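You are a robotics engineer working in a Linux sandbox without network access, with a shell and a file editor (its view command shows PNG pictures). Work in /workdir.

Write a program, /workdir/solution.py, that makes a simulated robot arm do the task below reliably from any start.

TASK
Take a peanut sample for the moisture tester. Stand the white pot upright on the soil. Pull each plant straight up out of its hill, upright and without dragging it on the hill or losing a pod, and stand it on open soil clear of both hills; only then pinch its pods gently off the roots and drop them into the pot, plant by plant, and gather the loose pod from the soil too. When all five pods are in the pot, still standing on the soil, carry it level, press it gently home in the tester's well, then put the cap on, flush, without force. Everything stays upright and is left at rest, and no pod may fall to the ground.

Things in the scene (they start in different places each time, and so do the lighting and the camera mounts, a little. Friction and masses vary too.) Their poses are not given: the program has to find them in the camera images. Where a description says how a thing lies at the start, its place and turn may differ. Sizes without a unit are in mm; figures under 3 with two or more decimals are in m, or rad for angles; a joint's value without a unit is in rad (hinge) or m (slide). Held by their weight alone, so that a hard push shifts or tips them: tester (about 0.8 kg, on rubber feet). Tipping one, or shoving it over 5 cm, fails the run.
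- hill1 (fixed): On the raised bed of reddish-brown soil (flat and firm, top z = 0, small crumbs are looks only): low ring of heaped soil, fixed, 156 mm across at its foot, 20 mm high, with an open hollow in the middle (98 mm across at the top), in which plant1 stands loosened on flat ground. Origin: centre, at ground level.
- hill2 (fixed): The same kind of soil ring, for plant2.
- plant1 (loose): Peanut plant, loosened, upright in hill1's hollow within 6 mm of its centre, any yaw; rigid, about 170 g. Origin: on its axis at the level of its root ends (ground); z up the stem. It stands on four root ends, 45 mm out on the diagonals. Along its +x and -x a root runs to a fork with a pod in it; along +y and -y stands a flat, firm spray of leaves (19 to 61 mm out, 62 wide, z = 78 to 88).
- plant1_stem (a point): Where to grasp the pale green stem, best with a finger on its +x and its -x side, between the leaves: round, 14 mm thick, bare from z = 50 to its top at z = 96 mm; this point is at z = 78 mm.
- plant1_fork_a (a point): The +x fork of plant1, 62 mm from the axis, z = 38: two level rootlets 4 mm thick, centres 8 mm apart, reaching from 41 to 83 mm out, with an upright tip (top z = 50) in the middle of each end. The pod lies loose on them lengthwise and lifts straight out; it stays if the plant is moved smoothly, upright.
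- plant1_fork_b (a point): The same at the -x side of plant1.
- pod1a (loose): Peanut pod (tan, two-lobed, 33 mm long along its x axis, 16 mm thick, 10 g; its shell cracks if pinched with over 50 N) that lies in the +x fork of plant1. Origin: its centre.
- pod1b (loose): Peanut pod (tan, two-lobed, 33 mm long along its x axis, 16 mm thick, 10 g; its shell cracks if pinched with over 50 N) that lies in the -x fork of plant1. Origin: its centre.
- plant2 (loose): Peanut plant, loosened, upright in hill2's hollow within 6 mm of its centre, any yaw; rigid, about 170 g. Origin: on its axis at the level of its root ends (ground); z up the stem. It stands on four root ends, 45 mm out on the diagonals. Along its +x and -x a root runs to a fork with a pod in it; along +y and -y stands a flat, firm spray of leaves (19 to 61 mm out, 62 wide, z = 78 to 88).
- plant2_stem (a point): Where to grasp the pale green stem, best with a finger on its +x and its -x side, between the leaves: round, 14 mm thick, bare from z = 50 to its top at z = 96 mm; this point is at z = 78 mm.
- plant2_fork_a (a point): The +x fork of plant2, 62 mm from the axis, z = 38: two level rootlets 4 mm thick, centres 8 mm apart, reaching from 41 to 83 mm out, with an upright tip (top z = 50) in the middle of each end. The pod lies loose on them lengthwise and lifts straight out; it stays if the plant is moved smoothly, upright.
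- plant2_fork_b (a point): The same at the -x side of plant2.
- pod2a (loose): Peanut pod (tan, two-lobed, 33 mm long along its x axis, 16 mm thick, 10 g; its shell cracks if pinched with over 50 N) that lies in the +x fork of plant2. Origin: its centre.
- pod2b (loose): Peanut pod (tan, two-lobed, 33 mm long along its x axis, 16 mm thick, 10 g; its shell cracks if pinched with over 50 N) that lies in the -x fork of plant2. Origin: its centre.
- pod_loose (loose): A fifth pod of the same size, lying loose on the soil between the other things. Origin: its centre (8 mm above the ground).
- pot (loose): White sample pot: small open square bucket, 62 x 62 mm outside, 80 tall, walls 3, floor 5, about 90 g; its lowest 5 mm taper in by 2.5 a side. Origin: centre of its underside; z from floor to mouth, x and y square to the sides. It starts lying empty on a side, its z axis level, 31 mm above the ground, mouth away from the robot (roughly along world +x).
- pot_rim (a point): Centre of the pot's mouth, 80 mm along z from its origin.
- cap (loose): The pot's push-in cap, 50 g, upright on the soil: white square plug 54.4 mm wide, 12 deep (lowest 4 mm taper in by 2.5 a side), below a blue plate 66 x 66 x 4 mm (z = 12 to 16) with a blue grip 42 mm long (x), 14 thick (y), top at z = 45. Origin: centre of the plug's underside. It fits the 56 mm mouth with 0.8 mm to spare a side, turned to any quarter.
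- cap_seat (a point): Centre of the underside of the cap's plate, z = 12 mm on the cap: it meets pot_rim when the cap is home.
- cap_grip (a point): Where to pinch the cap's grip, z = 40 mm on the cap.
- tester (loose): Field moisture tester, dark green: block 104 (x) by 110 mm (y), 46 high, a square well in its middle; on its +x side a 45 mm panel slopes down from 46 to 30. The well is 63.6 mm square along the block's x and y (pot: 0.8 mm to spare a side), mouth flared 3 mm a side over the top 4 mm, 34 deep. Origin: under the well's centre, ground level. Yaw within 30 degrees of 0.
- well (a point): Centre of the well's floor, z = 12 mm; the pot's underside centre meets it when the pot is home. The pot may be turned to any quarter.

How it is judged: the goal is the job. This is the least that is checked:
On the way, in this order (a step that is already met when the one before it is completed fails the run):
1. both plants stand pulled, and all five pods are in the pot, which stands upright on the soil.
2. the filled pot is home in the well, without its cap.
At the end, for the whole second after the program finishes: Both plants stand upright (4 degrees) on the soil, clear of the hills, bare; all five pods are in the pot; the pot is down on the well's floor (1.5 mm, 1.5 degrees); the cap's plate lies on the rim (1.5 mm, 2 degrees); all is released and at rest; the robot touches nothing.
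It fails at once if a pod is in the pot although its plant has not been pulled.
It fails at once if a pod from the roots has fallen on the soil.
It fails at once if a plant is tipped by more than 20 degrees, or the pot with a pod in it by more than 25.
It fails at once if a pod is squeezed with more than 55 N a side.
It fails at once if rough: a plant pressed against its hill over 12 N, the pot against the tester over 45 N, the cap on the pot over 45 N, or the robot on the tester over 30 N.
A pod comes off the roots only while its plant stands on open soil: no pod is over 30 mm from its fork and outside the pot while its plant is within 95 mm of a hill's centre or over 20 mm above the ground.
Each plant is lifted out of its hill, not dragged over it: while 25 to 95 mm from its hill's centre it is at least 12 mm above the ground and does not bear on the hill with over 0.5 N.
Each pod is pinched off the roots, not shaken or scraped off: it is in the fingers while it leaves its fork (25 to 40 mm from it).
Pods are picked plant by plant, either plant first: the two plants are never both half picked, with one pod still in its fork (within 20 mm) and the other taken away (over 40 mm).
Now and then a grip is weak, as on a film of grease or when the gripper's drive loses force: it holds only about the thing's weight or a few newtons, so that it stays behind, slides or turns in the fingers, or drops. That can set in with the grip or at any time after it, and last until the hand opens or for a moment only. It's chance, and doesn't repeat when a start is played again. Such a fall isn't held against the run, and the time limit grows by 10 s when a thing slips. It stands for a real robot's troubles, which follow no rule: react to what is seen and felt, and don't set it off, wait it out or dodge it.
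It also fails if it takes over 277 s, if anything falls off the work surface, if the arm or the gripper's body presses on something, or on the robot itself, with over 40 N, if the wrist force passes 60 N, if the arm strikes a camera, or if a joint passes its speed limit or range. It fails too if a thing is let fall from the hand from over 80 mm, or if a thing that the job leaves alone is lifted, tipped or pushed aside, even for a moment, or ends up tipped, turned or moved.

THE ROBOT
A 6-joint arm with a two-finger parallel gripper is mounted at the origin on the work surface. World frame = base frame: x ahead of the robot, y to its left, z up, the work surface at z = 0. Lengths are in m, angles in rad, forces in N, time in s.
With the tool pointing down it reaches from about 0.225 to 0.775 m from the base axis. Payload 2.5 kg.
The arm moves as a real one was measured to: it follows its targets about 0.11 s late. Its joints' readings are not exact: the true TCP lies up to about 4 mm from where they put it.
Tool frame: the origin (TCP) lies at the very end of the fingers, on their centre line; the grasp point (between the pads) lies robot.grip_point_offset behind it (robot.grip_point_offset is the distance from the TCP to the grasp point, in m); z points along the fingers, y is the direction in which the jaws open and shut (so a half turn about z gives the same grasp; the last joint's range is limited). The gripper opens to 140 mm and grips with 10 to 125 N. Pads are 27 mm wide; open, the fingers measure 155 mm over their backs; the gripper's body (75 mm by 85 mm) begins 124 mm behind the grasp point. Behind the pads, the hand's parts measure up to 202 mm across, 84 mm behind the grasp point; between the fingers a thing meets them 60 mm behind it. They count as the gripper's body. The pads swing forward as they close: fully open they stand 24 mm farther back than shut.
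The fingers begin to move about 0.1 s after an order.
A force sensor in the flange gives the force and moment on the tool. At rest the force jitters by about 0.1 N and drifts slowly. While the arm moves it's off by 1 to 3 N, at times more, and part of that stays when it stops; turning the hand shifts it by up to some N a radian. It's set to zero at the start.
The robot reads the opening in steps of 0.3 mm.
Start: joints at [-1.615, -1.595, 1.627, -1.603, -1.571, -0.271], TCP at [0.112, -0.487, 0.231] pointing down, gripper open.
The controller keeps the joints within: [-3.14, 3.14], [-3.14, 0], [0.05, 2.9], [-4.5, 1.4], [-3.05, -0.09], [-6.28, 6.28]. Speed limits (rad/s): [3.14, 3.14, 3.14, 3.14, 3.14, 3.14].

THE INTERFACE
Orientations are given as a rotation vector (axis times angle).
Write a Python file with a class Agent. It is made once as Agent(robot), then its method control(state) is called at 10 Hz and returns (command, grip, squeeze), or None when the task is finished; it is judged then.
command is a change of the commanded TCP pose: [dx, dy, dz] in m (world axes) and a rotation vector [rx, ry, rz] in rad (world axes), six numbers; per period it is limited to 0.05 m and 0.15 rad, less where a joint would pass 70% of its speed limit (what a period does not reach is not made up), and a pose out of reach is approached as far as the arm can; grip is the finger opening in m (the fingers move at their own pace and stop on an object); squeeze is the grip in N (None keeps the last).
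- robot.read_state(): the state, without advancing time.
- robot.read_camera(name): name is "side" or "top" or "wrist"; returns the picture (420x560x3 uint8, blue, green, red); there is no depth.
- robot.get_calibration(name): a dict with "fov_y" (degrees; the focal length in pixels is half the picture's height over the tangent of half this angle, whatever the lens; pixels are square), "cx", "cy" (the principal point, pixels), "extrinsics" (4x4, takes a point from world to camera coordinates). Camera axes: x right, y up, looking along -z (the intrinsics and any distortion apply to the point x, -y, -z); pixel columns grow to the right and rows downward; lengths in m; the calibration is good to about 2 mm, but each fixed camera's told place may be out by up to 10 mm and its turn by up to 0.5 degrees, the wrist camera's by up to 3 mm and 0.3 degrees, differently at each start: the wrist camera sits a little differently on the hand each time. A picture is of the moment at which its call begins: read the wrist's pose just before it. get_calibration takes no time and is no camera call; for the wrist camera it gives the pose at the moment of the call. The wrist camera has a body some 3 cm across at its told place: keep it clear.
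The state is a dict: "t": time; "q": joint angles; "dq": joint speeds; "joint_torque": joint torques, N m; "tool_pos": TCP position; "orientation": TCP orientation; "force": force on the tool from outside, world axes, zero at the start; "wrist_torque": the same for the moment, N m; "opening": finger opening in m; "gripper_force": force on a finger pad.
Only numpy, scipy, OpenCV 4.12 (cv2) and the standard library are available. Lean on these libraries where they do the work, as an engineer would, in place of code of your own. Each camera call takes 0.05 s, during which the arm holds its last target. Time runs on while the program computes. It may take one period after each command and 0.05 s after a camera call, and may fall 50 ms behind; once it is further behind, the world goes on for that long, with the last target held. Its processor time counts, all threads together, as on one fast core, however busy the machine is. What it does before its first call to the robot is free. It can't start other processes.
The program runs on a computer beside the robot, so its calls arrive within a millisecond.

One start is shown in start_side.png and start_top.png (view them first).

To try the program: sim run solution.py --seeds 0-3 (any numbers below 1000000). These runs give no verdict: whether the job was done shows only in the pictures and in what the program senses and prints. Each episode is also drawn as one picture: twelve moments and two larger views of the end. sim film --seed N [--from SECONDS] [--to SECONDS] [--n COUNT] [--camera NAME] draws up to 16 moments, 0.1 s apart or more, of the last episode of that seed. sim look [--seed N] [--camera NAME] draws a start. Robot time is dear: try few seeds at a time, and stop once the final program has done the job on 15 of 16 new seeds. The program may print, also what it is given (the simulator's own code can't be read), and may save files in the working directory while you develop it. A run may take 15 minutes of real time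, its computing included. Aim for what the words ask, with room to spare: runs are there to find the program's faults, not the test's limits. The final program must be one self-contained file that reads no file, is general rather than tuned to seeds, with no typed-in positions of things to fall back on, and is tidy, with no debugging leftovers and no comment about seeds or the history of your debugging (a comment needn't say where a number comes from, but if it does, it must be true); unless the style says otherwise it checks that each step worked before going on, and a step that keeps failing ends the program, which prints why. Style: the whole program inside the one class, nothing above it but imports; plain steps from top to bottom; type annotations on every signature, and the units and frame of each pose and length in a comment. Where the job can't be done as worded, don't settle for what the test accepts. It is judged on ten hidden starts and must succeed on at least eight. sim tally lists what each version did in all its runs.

```bash
cd /workdir; ls -la; sim --help; nproc; python3 -V
```

View /workdir/start_side.png

View /workdir/start_top.png

```text
total 652
drwxr-xr-x  3 agent agent   4096 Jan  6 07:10 .
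drwxr-xr-x 23 root  root    4096 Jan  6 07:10 ..
drwxr-xr-x  2 agent agent   4096 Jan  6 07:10 pics
-rw-r--r--  1 agent agent 313336 Jan  1  1970 start_side.png
-rw-r--r--  1 agent agent 336536 Jan  1  1970 start_top.png
usage: sim [-h] {run,look,film,tally} ...

positional arguments:
  {run,look,film,tally}

options:
  -h, --help            show this help message and exit
4
Python 3.13.15
```

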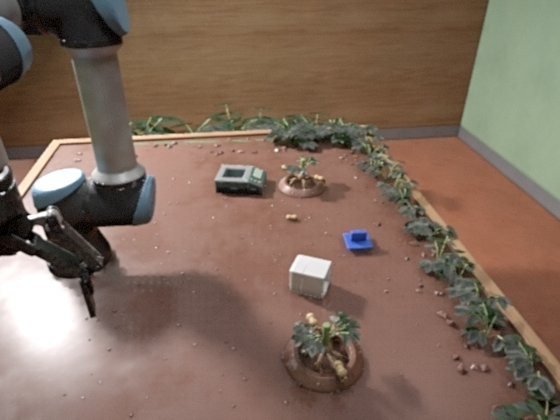

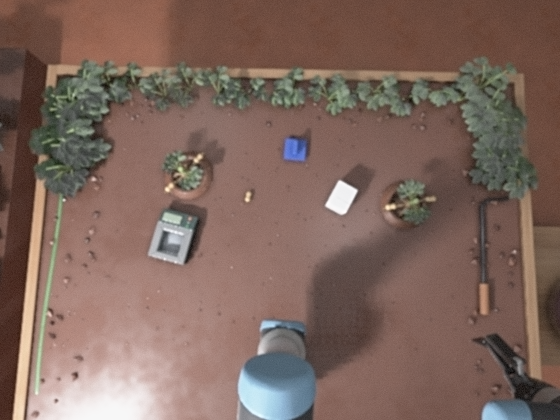

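```bash
cd /workdir; for c in run look film tally; do sim $c --help; done; ls pics; sim tally; python3 -c "import numpy,scipy,cv2;print(numpy.__version__,scipy.__version__,cv2.__version__)"; pip list 2>/dev/null
```

```bash
cd /workdir; for s in 1 2 3 4 5 6; do sim look --seed $s --camera top; done; sim look --seed 1 --camera wrist; ls pics
```

```text
usage: sim run [-h] [--seeds SEEDS] [--film] program

positional arguments:
  program

options:
  -h, --help     show this help message and exit
  --seeds SEEDS
  --film
usage: sim look [-h] [--seed SEED] [--camera CAMERA]

options:
  -h, --help       show this help message and exit
  --seed SEED
  --camera CAMERA
usage: sim film [-h] [--seed SEED] [--from START] [--to STOP] [--n N]
                [--camera CAMERA]

options:
  -h, --help       show this help message and exit
  --seed SEED
  --from START
  --to STOP
  --n N
  --camera CAMERA
usage: sim tally [-h] [program]

positional arguments:
  program

options:
  -h, --help  show this help message and exit
no runs yet
2.3.5 1.16.1 4.12.0
```

```text
picture: /workdir/pics/look_1.png
picture: /workdir/pics/look_2.png
picture: /workdir/pics/look_3.png
picture: /workdir/pics/look_4.png
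picture: /workdir/pics/look_5.png
picture: /workdir/pics/look_6.png
picture: /workdir/pics/look_7.png
look_1.png
look_2.png
look_3.png
look_4.png
look_5.png
look_6.png
look_7.png
```

```bash
cd /workdir; python3 -c "
import cv2,numpy as np
I=[cv2.imread(f'pics/look_{i}.png') for i in range(1,8)]
print([i.shape for i in I])
cv2.imwrite('m.png',np.vstack([np.hstack(I[:3]),np.hstack(I[3:6])]))"
```

View /workdir/m.png

View /workdir/pics/look_7.png

```text
[(420, 560, 3), (420, 560, 3), (420, 560, 3), (420, 560, 3), (420, 560, 3), (420, 560, 3), (420, 560, 3)]
```

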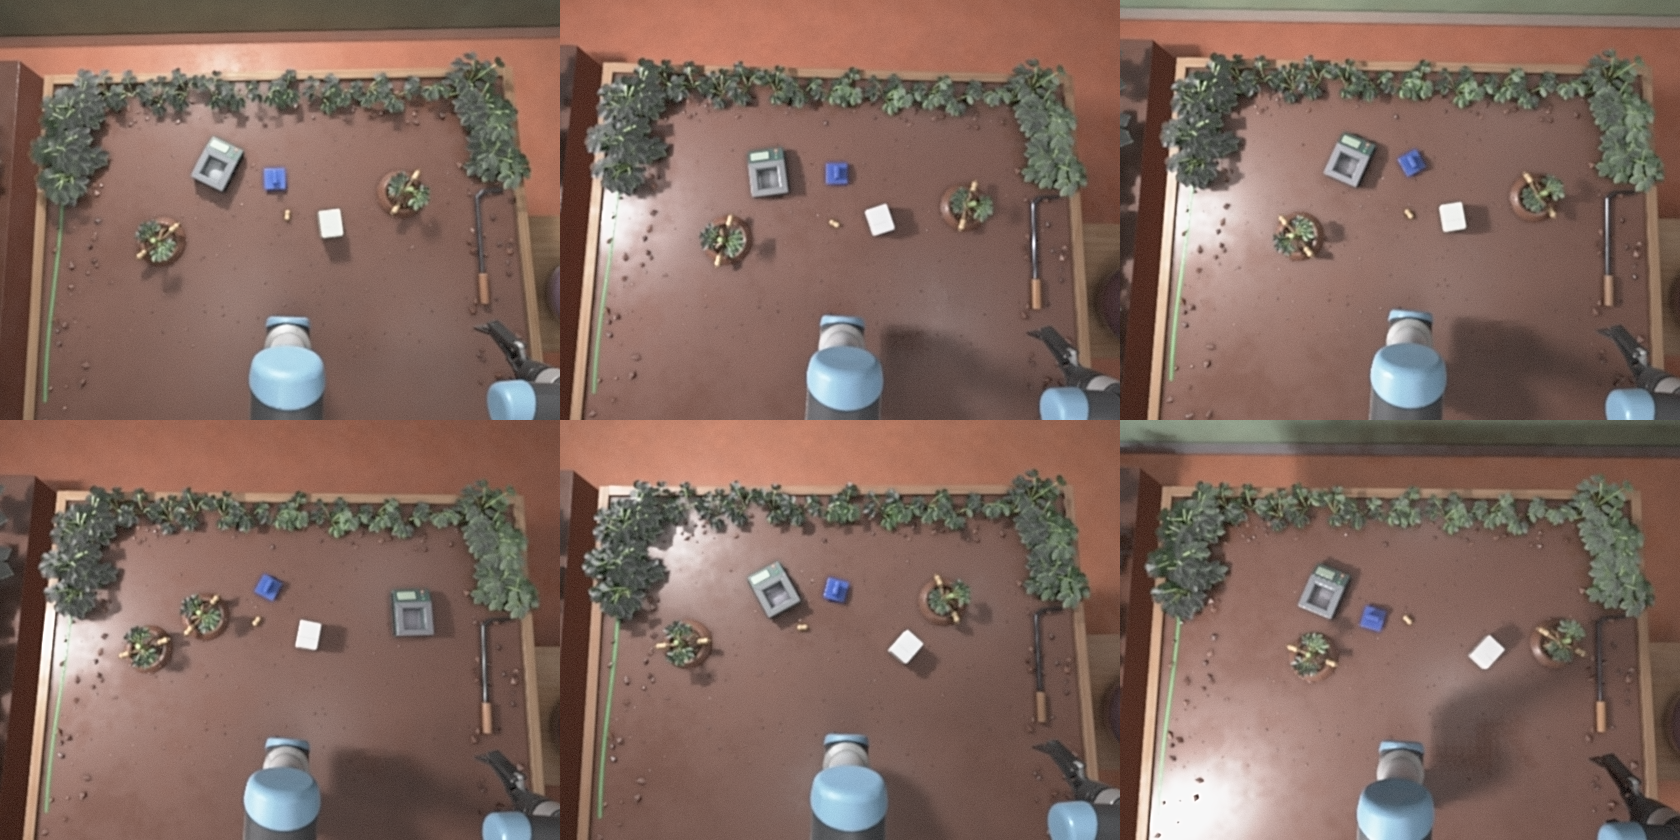

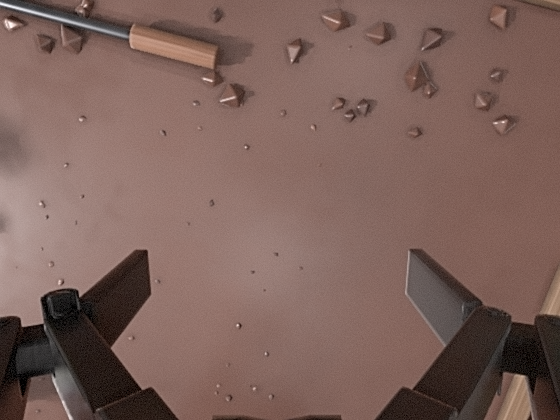

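```bash
cd /workdir; mkdir -p d; cat > probe.py <<'E'
import numpy as np, cv2, pickle, time
from scipy.spatial.transform import Rotation as R
np.set_printoptions(precision=4,suppress=True)
class Agent:
    def __init__(s,robot):
        s.r=robot; s.g=s.run()
    def control(s,st):
        s.st=st
        return next(s.g,None)
    def run(s):
        r=s.r
        print(s.st, r.grip_point_offset, [a for a in dir(r) if a[0]!='_'])
        for n in('top','side','wrist'): print(n,r.get_calibration(n))
        E=np.array(r.get_calibration('wrist')['extrinsics']);T=np.eye(4);T[:3,:3]=R.from_rotvec(s.st['orientation']).as_matrix();T[:3,3]=s.st['tool_pos']
        print(T); print(np.linalg.inv(E@T))
        yield np.zeros(6),0.14,20
E
sim run probe.py --seeds 1
```

```text
seed 1: ran (1.4 s)
  peaks (forces smoothed over 0.04 s; joint_speed as a share of its limit): {'wrist_N': 0.02, 'joint_speed': 0.0}
  printed:
    {'t': 0.0, 'q': array([-1.6153, -1.5945,  1.6272, -1.6035, -1.5708, -0.2713]), 'dq': array([ 0.0001,  0.0003, -0.0001,  0.0002,  0.0014,  0.0002]), 'joint_torque': array([  0.0072, -22.3515, -23.7225,  -2.6573,   0.0055,   0.0062]), 'tool_pos': array([ 0.1124, -0.4872,  0.2312]), 'orientation': array([ 2.4585, -1.9558, -0.    ]), 'force': array([0., 0., 0.]), 'wrist_torque': array([0.0077, 0.0051, 0.0029]), 'gripper_force': 0.0, 'opening': 0.140007} 0.0188 ['IKError', 'get_calibration', 'grip_point_offset', 'read_camera', 'read_state']
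    top {'fov_y': 56.94991995369259, 'cx': 277.803440516722, 'cy': 206.18119611566166, 'extrinsics': array([[-0.0199, -0.9998, -0.006 ,  0.0356],
           [ 0.9915, -0.0205,  0.1286, -0.5126],
           [-0.1287, -0.0034,  0.9917, -1.1707],
           [ 0.    ,  0.    ,  0.    ,  1.    ]])}
    side {'fov_y': 50.984121850037816, 'cx': 286.13939992105014, 'cy': 212.68525349207232, 'extrinsics': array([[ 0.9868, -0.1599, -0.0249, -0.5043],
           [ 0.1068,  0.5277,  0.8427, -0.123 ],
           [-0.1216, -0.8343,  0.5378, -1.1061],
           [ 0.    ,  0.    ,  0.    ,  1.    ]])}
    wrist {'fov_y': 56.7295048659736, 'cx': 279.8053160145178, 'cy': 216.1266883969828, 'extrinsics': array([[-0.9744, -0.2248, -0.0006,  0.0021],
           [ 0.2188, -0.948 , -0.2312, -0.4567],
           [ 0.0514, -0.2254,  0.9729, -0.5762],
           [ 0.    ,  0.    ,  0.    ,  1.    ]])}
    [[ 0.2249 -0.9744 -0.      0.1124]
     [-0.9744 -0.2249 -0.     -0.4872]
     [ 0.      0.     -1.      0.2312]
     [ 0.      0.      0.      1.    ]]
    [[-0.0001  0.9729  0.2312  0.0776]
     [ 1.     -0.0001  0.0006 -0.0018]
     [ 0.0006  0.2312 -0.9729 -0.2238]
     [ 0.      0.      0.      1.    ]]
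seed 1 drawn, picture: /workdir/pics/film_1_1.png
1 run
```

```bash
cd /workdir; cat > probe.py <<'E'
import numpy as np, cv2, pickle, time, glob
class Agent:
    def __init__(s,robot):
        s.r=robot
    def control(s,st):
        d={n:(s.r.read_camera(n),s.r.get_calibration(n)) for n in('top','side','wrist')}
        d['st']=st
        d['top2']=s.r.read_camera('top')
        k=int(abs(d['top'][1]['cx'])*1000)
        pickle.dump(d,open(f'/workdir/d/start_{k}.pkl','wb')); print(k)
        return None
E
time sim run probe.py --seeds 0-23 | grep -A1 -E "^seed.*ran|printed" | grep -vE "peaks|printed|--" | paste - -; ls d
```

```text
seed 0: ran (1.5 s)	    277803
seed 1: ran (1.5 s)	    277803
seed 2: ran (1.5 s)	    277803
seed 3: ran (1.5 s)	    277803
seed 4: ran (1.5 s)	    277803
seed 5: ran (1.5 s)	    277803
seed 6: ran (1.5 s)	    277803
seed 7: ran (1.5 s)	    277803
seed 8: ran (1.5 s)	    277803
seed 9: ran (1.5 s)	    277803
seed 10: ran (1.5 s)	    277803
seed 11: ran (1.5 s)	    277803
seed 12: ran (1.5 s)	    277803
seed 13: ran (1.5 s)	    277803
seed 14: ran (1.5 s)	    277803
seed 15: ran (1.5 s)	    277803
seed 16: ran (1.5 s)	    277803
seed 17: ran (1.5 s)	    277803
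seed 18: ran (1.5 s)	    277803
seed 19: ran (1.5 s)	    277803
seed 20: ran (1.5 s)	    277803
seed 21: ran (1.5 s)	    277803
seed 22: ran (1.5 s)	    277803
seed 23: ran (1.5 s)	    277803
start_277803.pkl

real	1m38.040s
user	0m0.096s
sys	0m0.052s
```

```bash
cd /workdir; rm d/*; sed -i "s/k=int(abs(d\['top'\]\[1\]\['cx'\])\*1000)/k=int(abs(d['top'][1]['extrinsics'][2,3])*1e7)/" probe.py; sim run probe.py --seeds 0-15 | grep -A1 -E "^seed.*ran|printed" | grep -vE "peaks|printed|--" | paste - - > keys.txt; cat keys.txt; awk '{gsub(":","",$2); system("mv d/start_"$6".pkl d/s"$2".pkl")}' keys.txt; ls d
python3 -c "
import cv2,numpy as np,pickle
D=[pickle.load(open(f'd/s{i}.pkl','rb')) for i in range(16)]
I=[d['top'][0][60:330,60:500] for d in D]
cv2.imwrite('m.png',np.vstack([np.hstack(I[i*4:i*4+4]) for i in range(4)]))
for d in D[:5]: print(np.linalg.inv(d['top'][1]['extrinsics'])[:3,3],np.linalg.inv(d['side'][1]['extrinsics'])[:3,3],np.linalg.inv(d['wrist'][1]['extrinsics'])[:3,3])"
```

View /workdir/m.png

```text
seed 0: ran (1.5 s)	    11552123
seed 1: ran (1.5 s)	    11706771
seed 2: ran (1.5 s)	    11805787
seed 3: ran (1.5 s)	    11950627
seed 4: ran (1.5 s)	    11706588
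seed 5: ran (1.5 s)	    11670462
seed 6: ran (1.5 s)	    11746646
seed 7: ran (1.5 s)	    11527333
seed 8: ran (1.5 s)	    11793320
seed 9: ran (1.5 s)	    11748836
seed 10: ran (1.5 s)	    12024009
seed 11: ran (1.5 s)	    11863761
seed 12: ran (1.5 s)	    11685075
seed 13: ran (1.5 s)	    11898583
seed 14: ran (1.5 s)	    11882248
seed 15: ran (1.5 s)	    11858190
s0.pkl
s1.pkl
s10.pkl
s11.pkl
s12.pkl
s13.pkl
s14.pkl
s15.pkl
s2.pkl
s3.pkl
s4.pkl
s5.pkl
s6.pkl
s7.pkl
s8.pkl
s9.pkl
[0.38074078 0.0090969  1.2091636 ] [ 0.37659898 -0.95244915  0.6710273 ] [ 0.13165533 -0.56236078  0.45499704]
[0.35828766 0.02117939 1.22704702] [ 0.37627726 -0.93853605  0.68592634] [ 0.13165555 -0.56236071  0.4549996 ]
[0.37322362 0.03622177 1.23682542] [ 0.37365731 -0.93214061  0.70839047] [ 0.13165691 -0.56235725  0.45500161]
[0.3857879  0.01967254 1.23689192] [ 0.3560561  -0.92476033  0.6736096 ] [ 0.13165587 -0.5623596   0.45499871]
[0.36016401 0.00749574 1.22868762] [ 0.39172564 -0.96705638  0.70058078] [ 0.13165514 -0.56236191  0.45499986]
```

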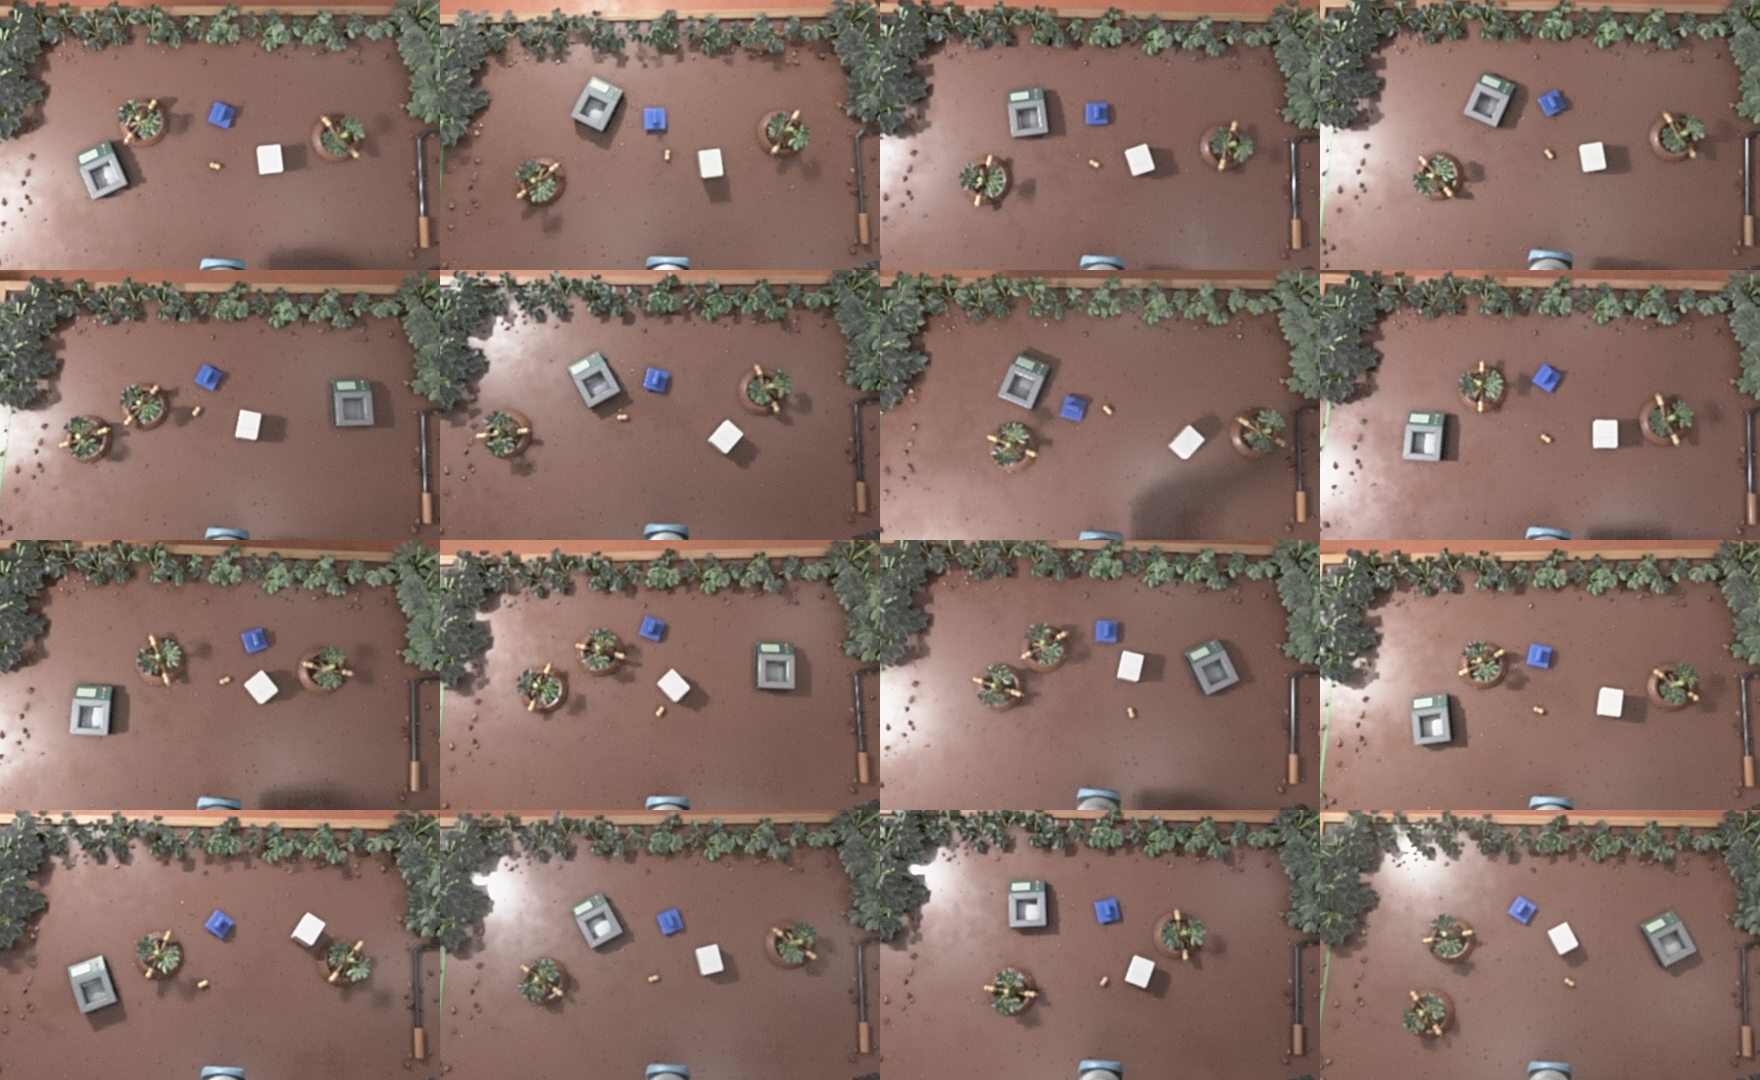

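```bash
cd /workdir; cat > ortho.py <<'E'
import cv2,numpy as np,pickle
def ortho(img,c,z,x0=0.2,x1=0.8,y1=0.6,res=0.002):
    xs=np.arange(x1,x0,-res);ys=np.arange(y1,-y1,-res)
    X,Y=np.meshgrid(xs,ys,indexing='ij');P=np.stack([X,Y,np.full_like(X,z)],-1)
    E=c['extrinsics'];p=P@E[:3,:3].T+E[:3,3];f=210/np.tan(np.radians(c['fov_y'])/2)
    return cv2.remap(img,(c['cx']+f*p[...,0]/-p[...,2]).astype('f4'),(c['cy']-f*p[...,1]/-p[...,2]).astype('f4'),cv2.INTER_LINEAR)
if __name__=='__main__':
  rows=[]
  for s in (0,5,6,13):
    d=pickle.load(open(f'd/s{s}.pkl','rb'));o=ortho(*d['top'],0.04)
    lab=cv2.cvtColor(o,cv2.COLOR_BGR2Lab).astype(float)
    g=lambda a:cv2.cvtColor(np.clip(a,0,255).astype('u1'),cv2.COLOR_GRAY2BGR)
    rows.append(np.hstack([o,g(128+(lab[...,1]-128)*6),g(100+(lab[...,2]-lab[...,1])*6)]))
  cv2.imwrite('m.png',np.vstack(rows))
E
python3 ortho.py
```

View /workdir/m.png

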